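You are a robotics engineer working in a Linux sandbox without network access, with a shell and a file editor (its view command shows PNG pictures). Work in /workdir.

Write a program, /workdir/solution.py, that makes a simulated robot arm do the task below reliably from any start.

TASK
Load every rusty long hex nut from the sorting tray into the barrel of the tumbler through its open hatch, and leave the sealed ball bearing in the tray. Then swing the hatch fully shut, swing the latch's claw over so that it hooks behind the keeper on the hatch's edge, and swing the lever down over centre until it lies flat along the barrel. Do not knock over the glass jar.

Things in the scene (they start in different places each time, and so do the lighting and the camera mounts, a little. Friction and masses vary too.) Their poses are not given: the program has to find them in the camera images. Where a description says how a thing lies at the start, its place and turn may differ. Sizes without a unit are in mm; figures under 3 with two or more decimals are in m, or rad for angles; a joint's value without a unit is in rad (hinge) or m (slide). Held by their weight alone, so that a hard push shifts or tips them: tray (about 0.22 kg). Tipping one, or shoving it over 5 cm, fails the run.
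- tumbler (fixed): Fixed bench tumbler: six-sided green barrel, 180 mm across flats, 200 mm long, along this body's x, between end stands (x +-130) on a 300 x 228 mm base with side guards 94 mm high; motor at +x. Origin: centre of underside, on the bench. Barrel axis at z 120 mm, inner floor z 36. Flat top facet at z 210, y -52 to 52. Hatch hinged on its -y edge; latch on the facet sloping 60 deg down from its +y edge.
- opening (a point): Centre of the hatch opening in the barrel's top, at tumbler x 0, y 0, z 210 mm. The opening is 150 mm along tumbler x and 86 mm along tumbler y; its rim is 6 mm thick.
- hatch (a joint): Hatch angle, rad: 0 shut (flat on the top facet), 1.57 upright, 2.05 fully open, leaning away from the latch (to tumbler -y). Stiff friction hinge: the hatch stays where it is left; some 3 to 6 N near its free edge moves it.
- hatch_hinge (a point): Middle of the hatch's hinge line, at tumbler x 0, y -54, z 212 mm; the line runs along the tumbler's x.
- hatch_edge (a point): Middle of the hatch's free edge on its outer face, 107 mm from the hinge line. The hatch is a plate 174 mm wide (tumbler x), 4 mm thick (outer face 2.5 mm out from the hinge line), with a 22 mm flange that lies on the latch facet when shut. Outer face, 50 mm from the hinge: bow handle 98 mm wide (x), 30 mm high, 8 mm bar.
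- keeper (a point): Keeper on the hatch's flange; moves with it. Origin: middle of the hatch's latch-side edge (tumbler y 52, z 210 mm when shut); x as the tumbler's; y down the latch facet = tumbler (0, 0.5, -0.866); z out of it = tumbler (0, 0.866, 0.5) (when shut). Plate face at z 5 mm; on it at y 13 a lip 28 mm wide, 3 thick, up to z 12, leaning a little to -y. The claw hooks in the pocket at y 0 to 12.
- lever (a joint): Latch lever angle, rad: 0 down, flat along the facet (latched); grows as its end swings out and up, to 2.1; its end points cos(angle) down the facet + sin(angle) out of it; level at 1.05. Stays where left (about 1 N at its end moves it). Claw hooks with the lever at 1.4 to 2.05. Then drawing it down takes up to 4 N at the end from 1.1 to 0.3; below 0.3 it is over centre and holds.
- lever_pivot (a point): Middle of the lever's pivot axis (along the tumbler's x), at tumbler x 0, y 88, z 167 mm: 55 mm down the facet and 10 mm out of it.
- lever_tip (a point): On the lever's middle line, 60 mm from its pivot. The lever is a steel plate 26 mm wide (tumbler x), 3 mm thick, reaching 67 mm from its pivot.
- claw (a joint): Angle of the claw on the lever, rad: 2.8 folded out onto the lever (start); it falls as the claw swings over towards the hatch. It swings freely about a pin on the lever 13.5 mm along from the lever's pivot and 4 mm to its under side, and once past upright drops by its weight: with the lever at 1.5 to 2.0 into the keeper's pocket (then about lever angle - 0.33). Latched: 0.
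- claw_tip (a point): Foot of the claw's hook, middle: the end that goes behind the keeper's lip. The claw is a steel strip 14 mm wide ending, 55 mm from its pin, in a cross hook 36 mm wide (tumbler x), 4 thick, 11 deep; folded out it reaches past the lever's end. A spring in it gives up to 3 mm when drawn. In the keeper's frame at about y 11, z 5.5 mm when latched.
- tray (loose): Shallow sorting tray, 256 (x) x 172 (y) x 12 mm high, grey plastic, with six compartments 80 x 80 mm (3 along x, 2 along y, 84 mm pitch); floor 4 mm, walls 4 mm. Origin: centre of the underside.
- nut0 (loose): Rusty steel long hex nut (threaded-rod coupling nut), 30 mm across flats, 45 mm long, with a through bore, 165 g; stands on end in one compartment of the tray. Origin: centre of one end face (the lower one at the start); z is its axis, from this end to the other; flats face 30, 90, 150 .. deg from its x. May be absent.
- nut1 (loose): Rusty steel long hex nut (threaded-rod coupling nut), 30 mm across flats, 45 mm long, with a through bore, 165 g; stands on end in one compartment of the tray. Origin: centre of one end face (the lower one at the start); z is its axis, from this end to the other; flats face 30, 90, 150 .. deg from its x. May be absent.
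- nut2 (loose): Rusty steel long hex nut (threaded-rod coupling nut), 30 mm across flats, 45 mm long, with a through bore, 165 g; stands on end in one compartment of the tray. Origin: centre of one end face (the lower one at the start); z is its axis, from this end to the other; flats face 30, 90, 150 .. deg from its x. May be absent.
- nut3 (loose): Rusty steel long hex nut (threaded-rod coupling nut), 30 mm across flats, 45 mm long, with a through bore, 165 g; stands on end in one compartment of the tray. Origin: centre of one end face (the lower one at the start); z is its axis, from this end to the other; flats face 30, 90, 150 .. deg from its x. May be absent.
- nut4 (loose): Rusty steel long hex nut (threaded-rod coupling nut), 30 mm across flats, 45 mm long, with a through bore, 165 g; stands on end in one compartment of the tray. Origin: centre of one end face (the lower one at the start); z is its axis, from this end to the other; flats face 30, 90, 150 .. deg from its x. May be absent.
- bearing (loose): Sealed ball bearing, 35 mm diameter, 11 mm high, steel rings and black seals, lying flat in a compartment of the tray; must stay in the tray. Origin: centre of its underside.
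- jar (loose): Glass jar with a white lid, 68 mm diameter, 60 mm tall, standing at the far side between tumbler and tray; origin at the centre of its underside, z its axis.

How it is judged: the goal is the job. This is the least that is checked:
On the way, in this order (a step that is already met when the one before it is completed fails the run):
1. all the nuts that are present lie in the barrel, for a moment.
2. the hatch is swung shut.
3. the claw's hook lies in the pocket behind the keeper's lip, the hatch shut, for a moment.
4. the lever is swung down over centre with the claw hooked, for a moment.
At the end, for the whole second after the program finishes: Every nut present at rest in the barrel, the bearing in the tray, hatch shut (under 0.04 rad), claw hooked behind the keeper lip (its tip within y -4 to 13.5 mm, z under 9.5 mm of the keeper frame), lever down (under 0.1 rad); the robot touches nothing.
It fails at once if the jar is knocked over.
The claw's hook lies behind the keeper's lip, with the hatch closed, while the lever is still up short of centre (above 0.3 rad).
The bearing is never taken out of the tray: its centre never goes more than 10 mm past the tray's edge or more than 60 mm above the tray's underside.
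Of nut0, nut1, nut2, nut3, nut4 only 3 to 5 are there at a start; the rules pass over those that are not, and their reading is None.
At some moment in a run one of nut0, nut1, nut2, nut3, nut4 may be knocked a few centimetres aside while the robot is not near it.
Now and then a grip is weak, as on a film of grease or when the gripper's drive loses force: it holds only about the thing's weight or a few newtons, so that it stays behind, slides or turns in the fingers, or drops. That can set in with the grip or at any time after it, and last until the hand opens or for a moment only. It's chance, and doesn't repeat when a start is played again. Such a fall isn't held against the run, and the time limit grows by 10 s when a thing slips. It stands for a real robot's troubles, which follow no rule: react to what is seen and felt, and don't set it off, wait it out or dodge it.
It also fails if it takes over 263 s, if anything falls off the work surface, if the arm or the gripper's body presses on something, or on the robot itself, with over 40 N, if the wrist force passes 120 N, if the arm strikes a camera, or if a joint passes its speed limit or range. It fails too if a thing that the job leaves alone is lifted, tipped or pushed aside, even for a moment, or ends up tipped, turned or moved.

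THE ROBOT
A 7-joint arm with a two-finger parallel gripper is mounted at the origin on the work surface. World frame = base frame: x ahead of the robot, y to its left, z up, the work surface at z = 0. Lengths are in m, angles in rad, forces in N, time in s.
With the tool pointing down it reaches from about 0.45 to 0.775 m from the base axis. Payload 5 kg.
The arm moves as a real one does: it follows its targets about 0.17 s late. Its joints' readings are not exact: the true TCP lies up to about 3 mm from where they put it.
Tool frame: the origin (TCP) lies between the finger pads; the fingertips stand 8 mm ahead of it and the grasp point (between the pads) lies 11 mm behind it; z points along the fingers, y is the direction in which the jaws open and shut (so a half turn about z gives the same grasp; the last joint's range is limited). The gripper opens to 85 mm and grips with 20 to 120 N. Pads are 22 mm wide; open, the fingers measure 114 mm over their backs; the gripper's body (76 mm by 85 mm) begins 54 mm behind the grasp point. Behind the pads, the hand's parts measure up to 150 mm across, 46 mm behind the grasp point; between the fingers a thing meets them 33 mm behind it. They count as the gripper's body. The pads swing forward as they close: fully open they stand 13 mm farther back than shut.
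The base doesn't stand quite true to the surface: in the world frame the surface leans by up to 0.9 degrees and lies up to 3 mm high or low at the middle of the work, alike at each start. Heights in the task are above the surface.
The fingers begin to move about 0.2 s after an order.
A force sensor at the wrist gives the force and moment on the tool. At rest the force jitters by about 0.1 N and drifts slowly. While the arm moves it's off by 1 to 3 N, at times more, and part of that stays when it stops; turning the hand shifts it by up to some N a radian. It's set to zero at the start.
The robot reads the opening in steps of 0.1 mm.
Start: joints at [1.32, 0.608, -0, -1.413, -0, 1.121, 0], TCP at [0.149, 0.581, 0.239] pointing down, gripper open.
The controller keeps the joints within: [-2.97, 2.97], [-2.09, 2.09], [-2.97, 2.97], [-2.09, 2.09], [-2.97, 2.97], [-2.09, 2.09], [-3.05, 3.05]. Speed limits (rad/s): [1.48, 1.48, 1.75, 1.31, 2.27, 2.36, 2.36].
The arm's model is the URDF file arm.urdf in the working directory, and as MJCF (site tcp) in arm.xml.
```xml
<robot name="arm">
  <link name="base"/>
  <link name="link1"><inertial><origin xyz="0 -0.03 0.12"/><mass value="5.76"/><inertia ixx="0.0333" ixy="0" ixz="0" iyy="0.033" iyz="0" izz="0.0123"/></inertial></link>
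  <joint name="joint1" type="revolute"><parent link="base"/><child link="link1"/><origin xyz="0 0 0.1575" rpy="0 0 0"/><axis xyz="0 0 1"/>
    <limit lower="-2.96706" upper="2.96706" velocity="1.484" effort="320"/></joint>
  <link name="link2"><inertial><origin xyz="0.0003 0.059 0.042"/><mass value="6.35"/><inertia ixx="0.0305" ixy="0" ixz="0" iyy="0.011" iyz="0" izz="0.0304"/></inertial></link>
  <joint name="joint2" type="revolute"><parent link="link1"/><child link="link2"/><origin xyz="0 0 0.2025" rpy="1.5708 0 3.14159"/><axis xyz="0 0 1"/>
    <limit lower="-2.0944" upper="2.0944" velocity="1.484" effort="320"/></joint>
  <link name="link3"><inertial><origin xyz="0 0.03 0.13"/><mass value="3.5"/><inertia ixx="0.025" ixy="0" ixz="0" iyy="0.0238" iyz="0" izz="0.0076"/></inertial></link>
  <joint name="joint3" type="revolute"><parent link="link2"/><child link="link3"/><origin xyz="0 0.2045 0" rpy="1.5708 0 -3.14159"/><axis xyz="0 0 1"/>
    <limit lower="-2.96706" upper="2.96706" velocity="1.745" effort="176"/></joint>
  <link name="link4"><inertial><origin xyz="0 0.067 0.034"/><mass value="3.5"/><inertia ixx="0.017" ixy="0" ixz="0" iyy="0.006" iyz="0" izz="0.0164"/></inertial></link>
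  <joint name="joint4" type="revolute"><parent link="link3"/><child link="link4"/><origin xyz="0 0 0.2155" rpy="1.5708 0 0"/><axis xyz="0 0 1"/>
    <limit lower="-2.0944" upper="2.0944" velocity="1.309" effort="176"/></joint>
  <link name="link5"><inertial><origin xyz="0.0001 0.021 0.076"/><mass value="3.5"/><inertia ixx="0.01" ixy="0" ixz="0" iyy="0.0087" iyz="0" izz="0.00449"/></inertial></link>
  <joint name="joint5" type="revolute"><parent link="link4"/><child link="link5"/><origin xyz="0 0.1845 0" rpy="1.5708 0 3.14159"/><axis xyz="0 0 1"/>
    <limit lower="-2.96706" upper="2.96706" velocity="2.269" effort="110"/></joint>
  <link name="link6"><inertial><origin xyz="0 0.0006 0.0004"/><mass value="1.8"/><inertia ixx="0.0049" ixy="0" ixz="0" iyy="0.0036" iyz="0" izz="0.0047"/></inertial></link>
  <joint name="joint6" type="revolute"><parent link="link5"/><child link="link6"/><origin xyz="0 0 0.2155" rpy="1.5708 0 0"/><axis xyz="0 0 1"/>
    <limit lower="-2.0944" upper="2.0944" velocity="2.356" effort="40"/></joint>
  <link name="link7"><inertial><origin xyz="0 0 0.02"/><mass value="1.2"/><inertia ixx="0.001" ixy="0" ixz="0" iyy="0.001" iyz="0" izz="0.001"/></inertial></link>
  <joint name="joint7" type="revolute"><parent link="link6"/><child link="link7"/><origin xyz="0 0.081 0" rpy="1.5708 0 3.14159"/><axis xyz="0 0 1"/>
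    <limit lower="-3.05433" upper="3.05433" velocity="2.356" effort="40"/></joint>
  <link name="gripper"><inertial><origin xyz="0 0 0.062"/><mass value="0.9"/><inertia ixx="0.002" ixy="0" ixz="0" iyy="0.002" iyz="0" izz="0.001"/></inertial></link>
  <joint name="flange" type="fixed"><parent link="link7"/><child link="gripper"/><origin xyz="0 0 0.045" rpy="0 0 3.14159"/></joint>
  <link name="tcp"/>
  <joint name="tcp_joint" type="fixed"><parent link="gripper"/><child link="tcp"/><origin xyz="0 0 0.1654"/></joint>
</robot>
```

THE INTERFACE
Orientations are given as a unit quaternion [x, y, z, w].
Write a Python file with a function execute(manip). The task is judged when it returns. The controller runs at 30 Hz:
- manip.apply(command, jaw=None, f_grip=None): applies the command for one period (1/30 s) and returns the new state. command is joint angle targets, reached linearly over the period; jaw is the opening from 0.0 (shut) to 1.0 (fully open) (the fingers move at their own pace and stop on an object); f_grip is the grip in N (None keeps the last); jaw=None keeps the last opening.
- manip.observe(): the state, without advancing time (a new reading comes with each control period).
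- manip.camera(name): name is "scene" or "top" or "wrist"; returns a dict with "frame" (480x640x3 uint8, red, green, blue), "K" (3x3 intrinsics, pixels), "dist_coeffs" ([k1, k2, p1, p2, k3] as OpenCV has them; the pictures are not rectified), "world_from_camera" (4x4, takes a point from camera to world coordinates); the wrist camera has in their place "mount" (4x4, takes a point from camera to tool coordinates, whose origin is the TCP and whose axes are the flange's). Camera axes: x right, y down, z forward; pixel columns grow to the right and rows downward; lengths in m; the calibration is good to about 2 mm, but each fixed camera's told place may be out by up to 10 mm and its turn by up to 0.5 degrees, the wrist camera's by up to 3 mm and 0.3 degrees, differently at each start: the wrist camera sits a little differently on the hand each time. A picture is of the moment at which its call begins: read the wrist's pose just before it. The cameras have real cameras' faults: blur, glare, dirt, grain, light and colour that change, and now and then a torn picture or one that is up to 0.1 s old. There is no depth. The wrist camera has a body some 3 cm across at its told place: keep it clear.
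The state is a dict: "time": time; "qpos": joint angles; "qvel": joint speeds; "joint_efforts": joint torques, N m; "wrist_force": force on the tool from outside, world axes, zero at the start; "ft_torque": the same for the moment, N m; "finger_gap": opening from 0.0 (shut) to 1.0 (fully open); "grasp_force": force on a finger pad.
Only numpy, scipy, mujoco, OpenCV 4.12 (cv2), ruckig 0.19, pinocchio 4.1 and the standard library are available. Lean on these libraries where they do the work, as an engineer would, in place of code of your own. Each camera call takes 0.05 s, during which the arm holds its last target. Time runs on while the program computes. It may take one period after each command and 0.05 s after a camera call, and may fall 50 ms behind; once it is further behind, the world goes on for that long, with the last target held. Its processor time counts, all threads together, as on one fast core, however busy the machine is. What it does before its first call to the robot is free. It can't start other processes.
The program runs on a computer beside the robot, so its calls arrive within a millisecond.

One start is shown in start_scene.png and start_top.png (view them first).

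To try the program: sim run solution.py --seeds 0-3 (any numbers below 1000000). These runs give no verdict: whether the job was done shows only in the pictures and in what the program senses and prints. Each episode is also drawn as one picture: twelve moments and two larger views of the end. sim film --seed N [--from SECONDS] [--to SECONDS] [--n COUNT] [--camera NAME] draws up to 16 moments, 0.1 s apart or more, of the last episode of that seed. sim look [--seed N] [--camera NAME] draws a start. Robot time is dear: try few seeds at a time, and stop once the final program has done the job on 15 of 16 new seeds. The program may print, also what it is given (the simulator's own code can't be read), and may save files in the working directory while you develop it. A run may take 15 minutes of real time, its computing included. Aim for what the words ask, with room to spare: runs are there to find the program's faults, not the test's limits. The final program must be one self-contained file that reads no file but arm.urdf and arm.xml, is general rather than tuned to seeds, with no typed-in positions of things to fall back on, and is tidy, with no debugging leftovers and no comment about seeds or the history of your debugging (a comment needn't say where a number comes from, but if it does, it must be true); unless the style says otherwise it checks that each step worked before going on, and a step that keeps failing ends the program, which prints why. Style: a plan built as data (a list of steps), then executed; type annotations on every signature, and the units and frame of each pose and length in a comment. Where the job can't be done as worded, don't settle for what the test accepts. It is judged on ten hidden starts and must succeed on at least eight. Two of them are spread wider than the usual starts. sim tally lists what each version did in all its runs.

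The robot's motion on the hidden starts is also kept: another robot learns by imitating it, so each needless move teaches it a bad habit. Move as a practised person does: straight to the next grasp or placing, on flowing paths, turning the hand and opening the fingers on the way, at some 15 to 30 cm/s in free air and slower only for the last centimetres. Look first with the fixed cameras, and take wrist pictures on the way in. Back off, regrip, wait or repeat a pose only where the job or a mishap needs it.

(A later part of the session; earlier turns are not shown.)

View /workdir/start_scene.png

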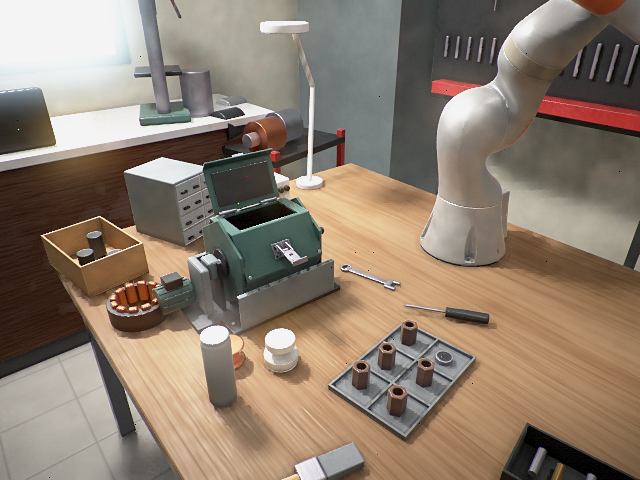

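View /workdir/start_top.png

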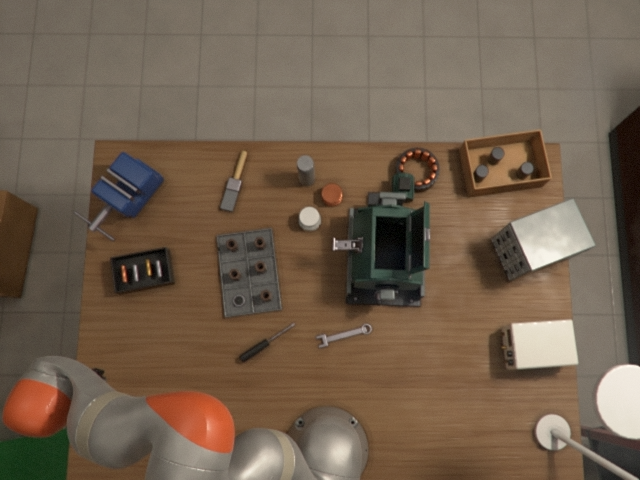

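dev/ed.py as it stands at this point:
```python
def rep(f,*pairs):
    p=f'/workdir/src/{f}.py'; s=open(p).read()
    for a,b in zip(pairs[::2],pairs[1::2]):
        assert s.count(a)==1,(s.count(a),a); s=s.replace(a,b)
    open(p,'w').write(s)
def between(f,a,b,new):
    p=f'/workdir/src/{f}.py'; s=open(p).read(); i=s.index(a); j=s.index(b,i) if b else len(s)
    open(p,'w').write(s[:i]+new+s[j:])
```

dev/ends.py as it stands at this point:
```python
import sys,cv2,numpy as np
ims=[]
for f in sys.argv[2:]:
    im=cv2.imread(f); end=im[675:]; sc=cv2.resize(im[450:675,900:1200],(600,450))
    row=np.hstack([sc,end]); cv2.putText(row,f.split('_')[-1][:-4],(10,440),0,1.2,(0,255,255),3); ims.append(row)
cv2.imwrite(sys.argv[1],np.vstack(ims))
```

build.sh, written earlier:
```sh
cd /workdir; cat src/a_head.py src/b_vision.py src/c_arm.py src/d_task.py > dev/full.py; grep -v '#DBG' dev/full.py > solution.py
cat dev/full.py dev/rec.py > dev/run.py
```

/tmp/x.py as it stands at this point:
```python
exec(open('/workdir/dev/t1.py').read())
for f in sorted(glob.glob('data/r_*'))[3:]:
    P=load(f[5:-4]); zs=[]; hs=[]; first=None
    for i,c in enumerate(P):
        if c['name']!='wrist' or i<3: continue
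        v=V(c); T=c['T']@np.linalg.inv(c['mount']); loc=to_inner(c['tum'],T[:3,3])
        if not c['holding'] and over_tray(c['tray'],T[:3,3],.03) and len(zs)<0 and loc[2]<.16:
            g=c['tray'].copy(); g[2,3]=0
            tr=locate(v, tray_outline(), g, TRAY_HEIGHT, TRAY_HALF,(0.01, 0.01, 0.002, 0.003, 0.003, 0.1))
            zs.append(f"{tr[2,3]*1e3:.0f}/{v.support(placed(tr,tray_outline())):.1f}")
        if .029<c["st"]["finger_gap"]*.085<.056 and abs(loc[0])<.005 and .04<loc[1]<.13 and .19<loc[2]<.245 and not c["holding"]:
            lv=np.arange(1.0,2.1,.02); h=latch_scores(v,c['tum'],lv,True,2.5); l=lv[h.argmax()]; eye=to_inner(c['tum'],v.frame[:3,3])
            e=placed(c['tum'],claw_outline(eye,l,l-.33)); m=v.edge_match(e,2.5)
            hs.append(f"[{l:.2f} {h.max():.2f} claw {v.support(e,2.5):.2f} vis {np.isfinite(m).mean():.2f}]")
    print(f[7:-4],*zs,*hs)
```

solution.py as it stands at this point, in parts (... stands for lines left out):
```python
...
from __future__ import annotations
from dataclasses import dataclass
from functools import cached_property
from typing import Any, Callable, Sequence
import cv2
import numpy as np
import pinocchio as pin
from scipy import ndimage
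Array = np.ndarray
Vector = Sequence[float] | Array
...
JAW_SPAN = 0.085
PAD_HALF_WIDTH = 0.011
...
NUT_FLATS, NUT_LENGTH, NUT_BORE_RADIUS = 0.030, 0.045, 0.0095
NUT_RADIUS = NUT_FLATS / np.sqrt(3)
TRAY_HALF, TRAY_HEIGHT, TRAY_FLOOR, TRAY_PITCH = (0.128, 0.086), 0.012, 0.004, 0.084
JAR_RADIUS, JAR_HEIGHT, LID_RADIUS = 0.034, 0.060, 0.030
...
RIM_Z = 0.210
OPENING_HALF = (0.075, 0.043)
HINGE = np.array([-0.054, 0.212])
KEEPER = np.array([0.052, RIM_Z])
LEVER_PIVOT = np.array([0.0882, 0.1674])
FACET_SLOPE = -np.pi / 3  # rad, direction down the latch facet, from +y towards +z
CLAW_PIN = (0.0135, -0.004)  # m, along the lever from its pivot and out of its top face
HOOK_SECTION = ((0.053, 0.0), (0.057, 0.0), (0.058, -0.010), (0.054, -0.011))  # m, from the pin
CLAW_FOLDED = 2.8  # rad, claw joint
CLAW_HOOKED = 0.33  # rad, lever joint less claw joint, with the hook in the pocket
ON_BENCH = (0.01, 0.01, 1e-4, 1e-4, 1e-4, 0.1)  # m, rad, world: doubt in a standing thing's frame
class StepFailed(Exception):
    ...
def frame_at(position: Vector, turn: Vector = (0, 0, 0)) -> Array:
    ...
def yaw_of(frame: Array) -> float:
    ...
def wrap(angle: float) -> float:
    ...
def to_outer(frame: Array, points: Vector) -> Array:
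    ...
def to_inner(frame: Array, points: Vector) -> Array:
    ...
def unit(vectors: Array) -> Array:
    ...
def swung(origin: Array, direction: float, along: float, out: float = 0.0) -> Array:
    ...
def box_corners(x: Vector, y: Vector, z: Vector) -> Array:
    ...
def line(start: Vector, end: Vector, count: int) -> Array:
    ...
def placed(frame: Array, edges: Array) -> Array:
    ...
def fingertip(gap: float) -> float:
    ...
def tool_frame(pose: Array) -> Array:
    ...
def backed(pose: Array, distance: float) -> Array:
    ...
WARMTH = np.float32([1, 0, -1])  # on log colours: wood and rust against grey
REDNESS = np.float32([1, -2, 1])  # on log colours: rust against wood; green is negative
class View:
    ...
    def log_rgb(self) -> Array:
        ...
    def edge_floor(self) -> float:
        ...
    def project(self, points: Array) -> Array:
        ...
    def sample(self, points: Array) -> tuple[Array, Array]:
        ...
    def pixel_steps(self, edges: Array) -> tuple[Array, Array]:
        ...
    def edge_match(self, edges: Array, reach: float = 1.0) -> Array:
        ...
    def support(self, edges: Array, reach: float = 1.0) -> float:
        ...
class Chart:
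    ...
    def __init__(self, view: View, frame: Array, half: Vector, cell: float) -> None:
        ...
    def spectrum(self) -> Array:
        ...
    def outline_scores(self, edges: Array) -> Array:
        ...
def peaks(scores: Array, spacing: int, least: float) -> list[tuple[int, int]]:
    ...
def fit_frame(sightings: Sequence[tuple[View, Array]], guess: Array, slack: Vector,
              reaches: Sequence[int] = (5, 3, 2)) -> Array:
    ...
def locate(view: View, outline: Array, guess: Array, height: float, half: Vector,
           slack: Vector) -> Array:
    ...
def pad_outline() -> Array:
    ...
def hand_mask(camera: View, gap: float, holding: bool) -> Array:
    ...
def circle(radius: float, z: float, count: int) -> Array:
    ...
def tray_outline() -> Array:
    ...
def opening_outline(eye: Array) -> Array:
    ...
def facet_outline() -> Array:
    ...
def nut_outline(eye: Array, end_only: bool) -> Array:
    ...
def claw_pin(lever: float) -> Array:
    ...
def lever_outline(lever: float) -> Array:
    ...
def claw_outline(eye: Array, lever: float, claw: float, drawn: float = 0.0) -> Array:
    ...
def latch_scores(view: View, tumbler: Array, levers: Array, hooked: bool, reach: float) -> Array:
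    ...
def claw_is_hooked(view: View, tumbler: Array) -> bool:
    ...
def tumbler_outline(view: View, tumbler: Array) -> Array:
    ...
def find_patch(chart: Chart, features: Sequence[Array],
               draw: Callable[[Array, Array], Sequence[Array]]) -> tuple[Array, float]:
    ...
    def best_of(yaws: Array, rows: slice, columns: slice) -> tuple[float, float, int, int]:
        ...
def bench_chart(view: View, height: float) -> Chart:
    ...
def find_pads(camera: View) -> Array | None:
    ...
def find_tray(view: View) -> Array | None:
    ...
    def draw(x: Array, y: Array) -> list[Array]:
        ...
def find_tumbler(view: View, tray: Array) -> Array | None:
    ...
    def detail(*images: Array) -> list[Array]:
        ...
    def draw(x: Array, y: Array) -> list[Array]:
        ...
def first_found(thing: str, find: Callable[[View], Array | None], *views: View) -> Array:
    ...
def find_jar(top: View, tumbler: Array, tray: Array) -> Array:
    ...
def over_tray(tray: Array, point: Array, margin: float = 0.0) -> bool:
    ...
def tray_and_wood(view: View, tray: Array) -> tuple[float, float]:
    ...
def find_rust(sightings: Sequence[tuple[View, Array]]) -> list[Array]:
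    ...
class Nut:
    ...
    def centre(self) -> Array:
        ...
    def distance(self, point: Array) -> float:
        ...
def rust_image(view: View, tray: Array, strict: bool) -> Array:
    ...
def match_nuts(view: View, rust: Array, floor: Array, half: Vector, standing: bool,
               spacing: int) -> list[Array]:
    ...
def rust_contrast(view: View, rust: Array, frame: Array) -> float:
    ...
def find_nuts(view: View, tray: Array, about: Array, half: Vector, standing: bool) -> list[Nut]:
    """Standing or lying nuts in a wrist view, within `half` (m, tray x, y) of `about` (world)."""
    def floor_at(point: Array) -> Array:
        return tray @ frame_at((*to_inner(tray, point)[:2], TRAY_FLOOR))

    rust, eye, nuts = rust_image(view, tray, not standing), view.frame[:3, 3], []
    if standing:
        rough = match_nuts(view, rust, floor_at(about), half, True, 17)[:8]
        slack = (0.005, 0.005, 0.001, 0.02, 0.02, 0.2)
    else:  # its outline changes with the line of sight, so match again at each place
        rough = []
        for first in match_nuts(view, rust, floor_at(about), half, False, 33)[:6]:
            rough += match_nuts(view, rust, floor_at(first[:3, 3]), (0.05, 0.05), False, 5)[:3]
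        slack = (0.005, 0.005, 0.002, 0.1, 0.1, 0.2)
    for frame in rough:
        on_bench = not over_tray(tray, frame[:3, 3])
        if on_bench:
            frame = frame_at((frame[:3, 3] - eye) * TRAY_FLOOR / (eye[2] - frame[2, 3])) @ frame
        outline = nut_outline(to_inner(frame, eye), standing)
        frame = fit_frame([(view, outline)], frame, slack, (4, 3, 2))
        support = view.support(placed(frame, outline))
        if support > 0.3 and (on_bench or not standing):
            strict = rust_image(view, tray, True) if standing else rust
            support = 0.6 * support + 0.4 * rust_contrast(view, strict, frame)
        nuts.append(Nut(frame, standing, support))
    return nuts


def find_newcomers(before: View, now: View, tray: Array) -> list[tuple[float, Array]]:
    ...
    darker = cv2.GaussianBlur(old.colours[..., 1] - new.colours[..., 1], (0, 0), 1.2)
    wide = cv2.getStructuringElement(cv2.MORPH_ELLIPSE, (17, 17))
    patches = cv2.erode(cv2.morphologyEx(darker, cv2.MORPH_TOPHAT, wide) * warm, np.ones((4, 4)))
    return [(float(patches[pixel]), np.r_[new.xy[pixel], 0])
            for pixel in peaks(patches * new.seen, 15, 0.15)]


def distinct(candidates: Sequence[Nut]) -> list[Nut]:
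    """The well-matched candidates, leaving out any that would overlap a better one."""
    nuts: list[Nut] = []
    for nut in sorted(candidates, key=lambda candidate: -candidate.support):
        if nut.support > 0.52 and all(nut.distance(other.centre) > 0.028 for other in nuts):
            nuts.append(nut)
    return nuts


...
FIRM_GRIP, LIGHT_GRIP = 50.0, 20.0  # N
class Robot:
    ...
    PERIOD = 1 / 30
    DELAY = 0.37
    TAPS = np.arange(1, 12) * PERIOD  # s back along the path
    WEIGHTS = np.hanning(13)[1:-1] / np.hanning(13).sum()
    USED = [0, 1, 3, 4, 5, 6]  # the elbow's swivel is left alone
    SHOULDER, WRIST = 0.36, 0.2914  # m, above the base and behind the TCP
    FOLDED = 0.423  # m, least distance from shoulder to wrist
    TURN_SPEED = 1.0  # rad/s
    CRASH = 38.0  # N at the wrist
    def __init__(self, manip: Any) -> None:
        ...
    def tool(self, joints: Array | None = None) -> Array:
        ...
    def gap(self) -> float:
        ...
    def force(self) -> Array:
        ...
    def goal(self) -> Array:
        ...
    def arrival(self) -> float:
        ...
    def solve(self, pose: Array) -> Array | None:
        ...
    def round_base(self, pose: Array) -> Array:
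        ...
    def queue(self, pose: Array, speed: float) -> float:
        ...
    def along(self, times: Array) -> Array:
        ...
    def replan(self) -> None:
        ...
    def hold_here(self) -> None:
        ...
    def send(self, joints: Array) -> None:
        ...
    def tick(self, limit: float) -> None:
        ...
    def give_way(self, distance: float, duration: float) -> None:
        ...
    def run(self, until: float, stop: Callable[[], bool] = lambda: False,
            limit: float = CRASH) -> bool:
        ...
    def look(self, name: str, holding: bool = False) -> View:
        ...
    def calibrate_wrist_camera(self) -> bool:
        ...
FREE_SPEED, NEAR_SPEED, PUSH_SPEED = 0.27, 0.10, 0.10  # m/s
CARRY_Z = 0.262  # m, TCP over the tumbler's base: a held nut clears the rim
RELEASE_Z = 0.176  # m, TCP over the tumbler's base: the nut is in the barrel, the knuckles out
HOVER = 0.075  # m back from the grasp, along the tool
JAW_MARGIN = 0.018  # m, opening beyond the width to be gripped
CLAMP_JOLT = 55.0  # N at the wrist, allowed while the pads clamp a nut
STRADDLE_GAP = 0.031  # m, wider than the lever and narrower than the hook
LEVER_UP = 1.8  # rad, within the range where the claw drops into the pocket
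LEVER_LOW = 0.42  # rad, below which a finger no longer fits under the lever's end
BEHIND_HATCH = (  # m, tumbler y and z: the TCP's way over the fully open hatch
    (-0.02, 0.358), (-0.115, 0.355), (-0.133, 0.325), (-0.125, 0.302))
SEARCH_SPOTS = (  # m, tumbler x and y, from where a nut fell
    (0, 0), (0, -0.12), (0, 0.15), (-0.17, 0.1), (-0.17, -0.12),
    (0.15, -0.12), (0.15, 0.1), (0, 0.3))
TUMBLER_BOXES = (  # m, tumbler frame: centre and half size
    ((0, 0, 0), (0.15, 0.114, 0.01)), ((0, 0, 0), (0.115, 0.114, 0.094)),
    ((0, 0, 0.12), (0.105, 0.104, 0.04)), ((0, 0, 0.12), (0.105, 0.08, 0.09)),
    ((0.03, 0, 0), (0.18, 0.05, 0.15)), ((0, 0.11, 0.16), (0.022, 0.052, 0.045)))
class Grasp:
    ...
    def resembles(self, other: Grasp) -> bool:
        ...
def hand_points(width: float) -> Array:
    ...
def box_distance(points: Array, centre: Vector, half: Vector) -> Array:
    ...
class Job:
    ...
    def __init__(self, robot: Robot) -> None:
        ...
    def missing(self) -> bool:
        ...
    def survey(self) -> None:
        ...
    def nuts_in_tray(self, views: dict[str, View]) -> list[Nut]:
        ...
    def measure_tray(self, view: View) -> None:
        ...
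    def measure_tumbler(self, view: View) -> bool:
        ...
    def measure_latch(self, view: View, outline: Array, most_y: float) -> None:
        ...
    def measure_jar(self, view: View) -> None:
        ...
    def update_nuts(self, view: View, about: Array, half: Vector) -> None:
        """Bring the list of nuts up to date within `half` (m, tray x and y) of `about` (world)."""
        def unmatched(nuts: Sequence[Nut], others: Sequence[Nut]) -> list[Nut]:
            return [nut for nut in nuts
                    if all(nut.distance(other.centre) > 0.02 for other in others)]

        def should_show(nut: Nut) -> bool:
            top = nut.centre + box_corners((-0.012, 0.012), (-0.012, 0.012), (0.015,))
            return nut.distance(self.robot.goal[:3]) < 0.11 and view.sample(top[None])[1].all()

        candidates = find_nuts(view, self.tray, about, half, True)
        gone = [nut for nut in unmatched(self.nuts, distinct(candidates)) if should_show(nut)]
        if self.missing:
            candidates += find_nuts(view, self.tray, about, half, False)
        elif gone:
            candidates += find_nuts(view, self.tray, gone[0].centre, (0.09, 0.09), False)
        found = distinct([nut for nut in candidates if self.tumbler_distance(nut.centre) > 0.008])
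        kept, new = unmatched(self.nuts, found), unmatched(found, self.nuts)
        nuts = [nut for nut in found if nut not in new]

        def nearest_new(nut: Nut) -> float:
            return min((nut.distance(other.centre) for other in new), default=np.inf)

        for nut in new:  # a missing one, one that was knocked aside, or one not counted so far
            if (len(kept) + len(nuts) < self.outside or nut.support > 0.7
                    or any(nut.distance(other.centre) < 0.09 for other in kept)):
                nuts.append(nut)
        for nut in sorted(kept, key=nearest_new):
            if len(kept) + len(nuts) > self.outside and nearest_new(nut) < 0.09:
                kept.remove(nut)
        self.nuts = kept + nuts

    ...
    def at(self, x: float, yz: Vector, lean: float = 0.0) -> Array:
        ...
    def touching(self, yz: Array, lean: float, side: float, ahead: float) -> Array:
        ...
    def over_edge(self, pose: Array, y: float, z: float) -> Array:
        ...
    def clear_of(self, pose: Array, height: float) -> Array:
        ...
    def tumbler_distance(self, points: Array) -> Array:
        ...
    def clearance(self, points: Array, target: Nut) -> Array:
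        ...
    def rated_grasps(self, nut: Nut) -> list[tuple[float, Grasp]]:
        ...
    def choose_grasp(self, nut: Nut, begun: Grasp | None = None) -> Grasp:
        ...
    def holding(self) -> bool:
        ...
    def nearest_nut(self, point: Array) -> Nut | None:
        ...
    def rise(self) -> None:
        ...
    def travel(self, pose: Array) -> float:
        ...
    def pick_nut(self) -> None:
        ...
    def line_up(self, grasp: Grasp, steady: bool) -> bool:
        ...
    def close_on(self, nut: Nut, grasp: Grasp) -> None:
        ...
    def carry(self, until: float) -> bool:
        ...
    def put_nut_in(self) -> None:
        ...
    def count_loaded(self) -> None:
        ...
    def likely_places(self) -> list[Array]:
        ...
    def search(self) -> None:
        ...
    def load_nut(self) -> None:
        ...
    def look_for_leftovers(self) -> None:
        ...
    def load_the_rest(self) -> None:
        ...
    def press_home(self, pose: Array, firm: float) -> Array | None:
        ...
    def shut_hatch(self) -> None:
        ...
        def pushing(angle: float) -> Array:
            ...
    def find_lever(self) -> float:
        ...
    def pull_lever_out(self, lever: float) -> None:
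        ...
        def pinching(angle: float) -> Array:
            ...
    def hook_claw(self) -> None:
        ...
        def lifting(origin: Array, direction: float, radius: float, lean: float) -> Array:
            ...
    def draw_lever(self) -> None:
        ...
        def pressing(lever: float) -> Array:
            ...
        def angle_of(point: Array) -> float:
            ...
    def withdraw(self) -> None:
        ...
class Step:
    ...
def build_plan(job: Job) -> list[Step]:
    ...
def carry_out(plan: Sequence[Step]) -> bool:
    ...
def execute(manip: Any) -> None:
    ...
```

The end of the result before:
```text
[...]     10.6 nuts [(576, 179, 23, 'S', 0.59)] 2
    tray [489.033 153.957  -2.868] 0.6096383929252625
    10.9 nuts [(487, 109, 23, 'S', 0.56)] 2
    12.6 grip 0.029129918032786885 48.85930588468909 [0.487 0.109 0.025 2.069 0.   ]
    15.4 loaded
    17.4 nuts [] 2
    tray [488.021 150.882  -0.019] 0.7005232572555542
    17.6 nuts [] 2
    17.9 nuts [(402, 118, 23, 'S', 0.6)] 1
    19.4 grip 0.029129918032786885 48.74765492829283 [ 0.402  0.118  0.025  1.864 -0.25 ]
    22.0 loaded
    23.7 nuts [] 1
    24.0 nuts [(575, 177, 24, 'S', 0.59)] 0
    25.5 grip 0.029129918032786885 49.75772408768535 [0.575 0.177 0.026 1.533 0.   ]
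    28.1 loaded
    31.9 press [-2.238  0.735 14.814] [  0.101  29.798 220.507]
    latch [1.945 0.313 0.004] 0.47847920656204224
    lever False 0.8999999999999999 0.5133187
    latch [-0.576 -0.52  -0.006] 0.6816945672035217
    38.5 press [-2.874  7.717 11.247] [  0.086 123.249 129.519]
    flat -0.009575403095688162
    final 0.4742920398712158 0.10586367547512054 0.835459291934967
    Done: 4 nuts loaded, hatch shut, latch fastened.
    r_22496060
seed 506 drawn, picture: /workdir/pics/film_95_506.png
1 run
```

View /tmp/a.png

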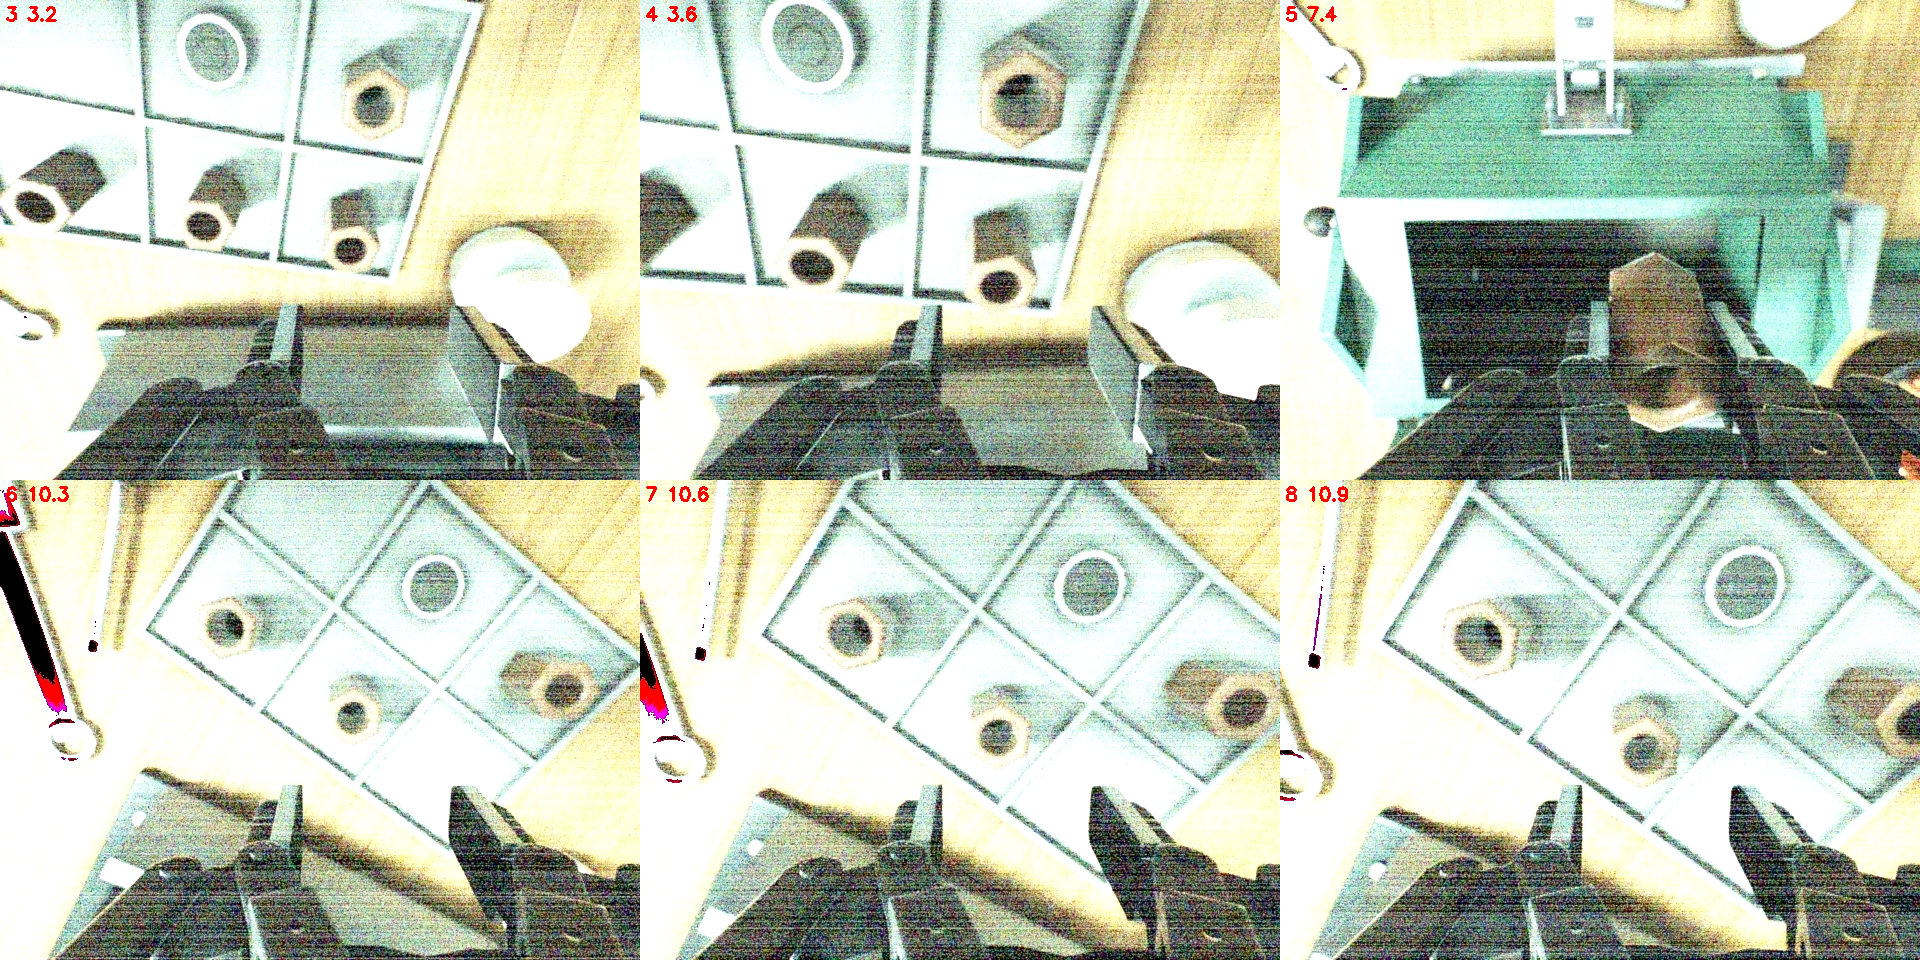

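```bash
cd /workdir && cat > /tmp/x.py <<'E'
exec(open('/workdir/dev/t1.py').read())
import full
def mk(c,s):
    v=V(c); v.__dict__['log_rgb']=cv2.log(cv2.GaussianBlur(v.rgb.astype(np.float32),(0,0),s)+20); return v
for r in ('r_22496060','r_22436158','r_22439942','r_22241231'):
  P=load(r); print(r,'floor',np.round([V(c).edge_floor for c in P[1:6]],4))
  for s in (1.0,1.5,2.0):
    T=[];F=[];O=[]
    for i,c in enumerate(P):
        if c['name']!='wrist' or i<3: continue
        v=mk(c,s); tcp=(c['T']@np.linalg.inv(c['mount']))[:3,3]
        if c['holding']: O.append(v.support(placed(P[i+1]['tum'],tumbler_outline(v,P[i+1]['tum'])))); continue
        if not over_tray(c['tray'],tcp,.04) or tcp[2]>.16 or to_inner(c['tum'],tcp)[1]<.2: continue
        N=find_nuts(v,P[i+1]['tray'] if i+1<len(P) else c['tray'],c['tray'][:3,3],np.add(TRAY_HALF,.03),True)
        K=[f[:3,3] for f,st in P[min(i+1,len(P)-1)]['nuts']]+[f[:3,3] for f,st in c['nuts']]
        if r=='r_22241231' and c['st']['time']>43: K=[]
        if K:
            k=min(K,key=lambda p:np.linalg.norm((p-tcp)[:2])); T.append(max([n.support for n in N if n.distance(k)<.015],default=0))
        F.append(max([n.support for n in N if all(n.distance(k)>.03 for k in K)],default=0))
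    print(s,'true',np.round(T,2)[:12],'false max',np.round(sorted(F)[-3:],2),'opening',np.round(O,2))
E
python /tmp/x.py
```

```text
r_22496060 floor [0.002 0.004 0.007 0.009 0.025]
1.0 true [0.64 0.6  0.46 0.57 0.33 0.55 0.59] false max [0.23 0.28 0.29] opening [0.52]
1.5 true [0.62 0.63 0.48 0.57 0.41 0.6  0.63] false max [0.24 0.31 0.34] opening [0.57]
2.0 true [0.59 0.61 0.47 0.55 0.45 0.56 0.64] false max [0.23 0.35 0.45] opening [0.63]
r_22436158 floor [0.002 0.004 0.004 0.004 0.005]
1.0 true [0.81 0.86 0.77 0.89 0.68 0.82 0.73 0.81] false max [0.29 0.3  0.34] opening [0.75]
1.5 true [0.82 0.86 0.77 0.9  0.7  0.82 0.75 0.74] false max [0.29 0.33 0.34] opening [0.75]
2.0 true [0.82 0.84 0.76 0.89 0.7  0.81 0.66 0.74] false max [0.26 0.32 0.34] opening [0.75]
r_22439942 floor [0.003 0.017 0.004 0.005 0.004]
1.0 true [0.   0.83 0.71 0.77 0.7  0.83 0.71 0.82 0.72 0.69] false max [0.23 0.24 0.42] opening [0.83]
1.5 true [0.   0.82 0.7  0.73 0.7  0.8  0.7  0.8  0.72 0.68] false max [0.26 0.27 0.39] opening [0.82]
2.0 true [0.   0.77 0.68 0.69 0.68 0.79 0.67 0.76 0.69 0.65] false max [0.26 0.28 0.43] opening [0.79]
r_22241231 floor [0.002 0.004 0.006 0.005 0.002]
1.0 true [0.76 0.73 0.22 0.19 0.67 0.8  0.   0.   0.66 0.84 0.24 0.  ] false max [0.43 0.43 0.5 ] opening [0.87]
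1.5 true [0.75 0.71 0.19 0.16 0.66 0.76 0.   0.   0.68 0.82 0.17 0.  ] false max [0.41 0.44 0.45] opening [0.86]
2.0 true [0.73 0.67 0.17 0.21 0.66 0.73 0.   0.   0.68 0.81 0.24 0.  ] false max [0.4  0.41 0.48] opening [0.85]
```

```bash
cd /workdir && python - <<'E'
import sys; sys.path.insert(0,'dev')
from ed import *
between('b_vision','def distinct(','    return nuts\n\n\n' if False else None,'''def distinct(candidates: Sequence[Nut], expected: Sequence[Nut] = ()) -> list[Nut]:
    """The well-matched candidates, leaving out any that would overlap a better one.

    A weaker match will do where one of the `expected` nuts is, and in its posture.
    """
    nuts: list[Nut] = []
    for nut in sorted(candidates, key=lambda candidate: -candidate.support):
        known = any(nut.distance(other.centre) < 0.015 and nut.standing == other.standing
                    for other in expected)
        if (nut.support > (0.38 if known else 0.52)
                and all(nut.distance(other.centre) > 0.028 for other in nuts)):
            nuts.append(nut)
    return nuts


''')
rep('d_task','''        found = distinct([nut for nut in candidates if self.tumbler_distance(nut.centre) > 0.008])
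''','''        found = distinct([nut for nut in candidates if self.tumbler_distance(nut.centre) > 0.008],
                         self.nuts)
''')
E
sh dev/build.sh; awk 'length>100' solution.py; cat > /tmp/x.py <<'E'
exec(open('/workdir/dev/t1.py').read())
class M:
    def __init__(s,st): s.st=st
    def observe(s): return s.st
for r in ('r_22496060','r_22241231','r_22342707'):
  P=load(r); print(r)
  for i,c in enumerate(P[:-1]):
    if c['name']!='wrist' or i<3 or c['holding'] or not c['nuts']: continue
    j=Job(Robot(M(c['st']))); j.tumbler=c['tum']; j.tray=P[i+1]['tray']; j.nuts=[Nut(f,s,.8) for f,s in c['nuts']]; j.outside=len(j.nuts)
    if j.robot.goal[2]<.17: j.update_nuts(V(c),j.nearest_nut(j.robot.goal[:3]).centre,(.09,.09))
E
python /tmp/x.py
```

```text
r_22496060
3.2 nuts [(486, 107, 23, 'S', 0.68), (570, 94, 23, 'S', 0.64), (575, 177, 23, 'S', 0.59)] 1
3.6 nuts [(486, 107, 24, 'S', 0.62), (570, 95, 24, 'S', 0.61), (575, 177, 23, 'S', 0.52)] 1
10.3 nuts [(575, 179, 24, 'S', 0.54), (401, 116, 23, 'S', 0.5), (486, 109, 23, 'S', 0.44)] 0
10.6 nuts [(576, 179, 23, 'S', 0.59), (401, 116, 23, 'S', 0.48), (486, 109, 23, 'S', 0.43)] 0
10.9 nuts [(487, 109, 23, 'S', 0.56), (401, 116, 23, 'S', 0.47)] 1
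17.4 nuts [(401, 118, 23, 'S', 0.44)] 1
17.6 nuts [] 2
17.9 nuts [(402, 118, 23, 'S', 0.6)] 1
23.7 nuts [(575, 177, 24, 'S', 0.5)] 0
24.0 nuts [(575, 177, 24, 'S', 0.59)] 0
r_22241231
2.6 nuts [(434, 89, 26, 'S', 0.75)] 2
3.1 nuts [(509, 176, 26, 'S', 0.81), (434, 89, 26, 'S', 0.73)] 1
9.8 nuts [(505, 25, 12, 'L', 0.67)] 2
10.2 nuts [(505, 25, 12, 'L', 0.67)] 2
16.9 nuts [(509, 174, 24, 'S', 0.68)] 1
17.2 nuts [(510, 175, 25, 'S', 0.79), (600, 188, 26, 'S', 0.6)] 0
23.2 nuts [(584, 8, 13, 'L', 0.7)] 1
23.6 nuts [(584, 8, 13, 'L', 0.73)] 1
30.0 nuts [(601, 188, 29, 'S', 0.67)] 0
30.3 nuts [(601, 187, 26, 'S', 0.85)] 0
37.3 nuts [(613, 128, 15, 'L', 0.77)] 0
37.8 nuts [(612, 127, 14, 'L', 0.77)] 0
44.1 nuts [] 1
44.3 nuts [] 1
44.6 nuts [] 1
45.4 nuts [] 3
45.6 nuts [] 3
45.8 nuts [] 3
47.0 nuts [] 2
47.2 nuts [] 2
47.4 nuts [] 2
48.0 nuts [] 1
48.2 nuts [] 1
48.4 nuts [] 1
49.7 nuts [] 3
49.9 nuts [] 3
50.2 nuts [] 3
51.5 nuts [] 2
51.7 nuts [] 2
51.9 nuts [] 2
53.2 nuts [] 1
53.4 nuts [] 1
53.7 nuts [] 1
54.7 nuts [] 2
54.9 nuts [] 2
r_22342707
2.6 nuts [(435, 88, 24, 'S', 0.77)] 2
3.0 nuts [(509, 176, 24, 'S', 0.76), (435, 89, 24, 'S', 0.73)] 1
11.1 nuts [(487, 12, 12, 'L', 0.57)] 2
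11.6 nuts [(487, 12, 11, 'L', 0.71)] 2
18.4 nuts [(600, 188, 26, 'S', 0.66), (509, 175, 26, 'S', 0.61)] 0
18.7 nuts [(509, 175, 25, 'S', 0.81)] 1
24.8 nuts [(584, -14, 16, 'L', 0.69)] 1
25.2 nuts [(584, -15, 13, 'L', 0.74)] 1
31.9 nuts [(602, 189, 26, 'S', 0.61)] 0
32.2 nuts [(601, 188, 26, 'S', 0.87)] 0
41.0 nuts [(612, 201, 18, 'L', 0.74)] 0
41.5 nuts [(612, 201, 18, 'L', 0.83)] 0
```

```bash
cd /workdir && md5sum solution.py; sim run solution.py --seeds 600-603 2>&1 | cut -c1-220; python dev/ends.py /tmp/a.png $(ls -t pics/film_*_60[0-3].png | head -4 | sort)
```

View /tmp/a.png

```text
0a27258323703d1d1a37a634eb56e30b  solution.py
seed 600: ran (34.37 s, 0.15 s of it while the program computed)
  peaks (forces smoothed over 0.04 s; joint_speed as a share of its limit): {'wrist_N': 21.0, 'joint_speed': 0.5}
  printed:
    Done: 3 nuts loaded, hatch shut, latch fastened.
seed 601: ran (35.5 s, 0.12 s of it while the program computed)
  peaks (forces smoothed over 0.04 s; joint_speed as a share of its limit): {'wrist_N': 25.33, 'joint_speed': 0.55}
  printed:
    Done: 3 nuts loaded, hatch shut, latch fastened.
seed 602: ran (49.18 s, 0.07 s of it while the program computed)
  peaks (forces smoothed over 0.04 s; joint_speed as a share of its limit): {'wrist_N': 20.14, 'joint_speed': 0.47}
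  printed:
    Done: 5 nuts loaded, hatch shut, latch fastened.
seed 603: ran (33.72 s)
  peaks (forces smoothed over 0.04 s; joint_speed as a share of its limit): {'wrist_N': 21.22, 'joint_speed': 0.58}
  printed:
    Done: 3 nuts loaded, hatch shut, latch fastened.
seed 600 drawn, picture: /workdir/pics/film_99_600.png
seed 601 drawn, picture: /workdir/pics/film_99_601.png
seed 602 drawn, picture: /workdir/pics/film_99_602.png
seed 603 drawn, picture: /workdir/pics/film_99_603.png
4 run
```

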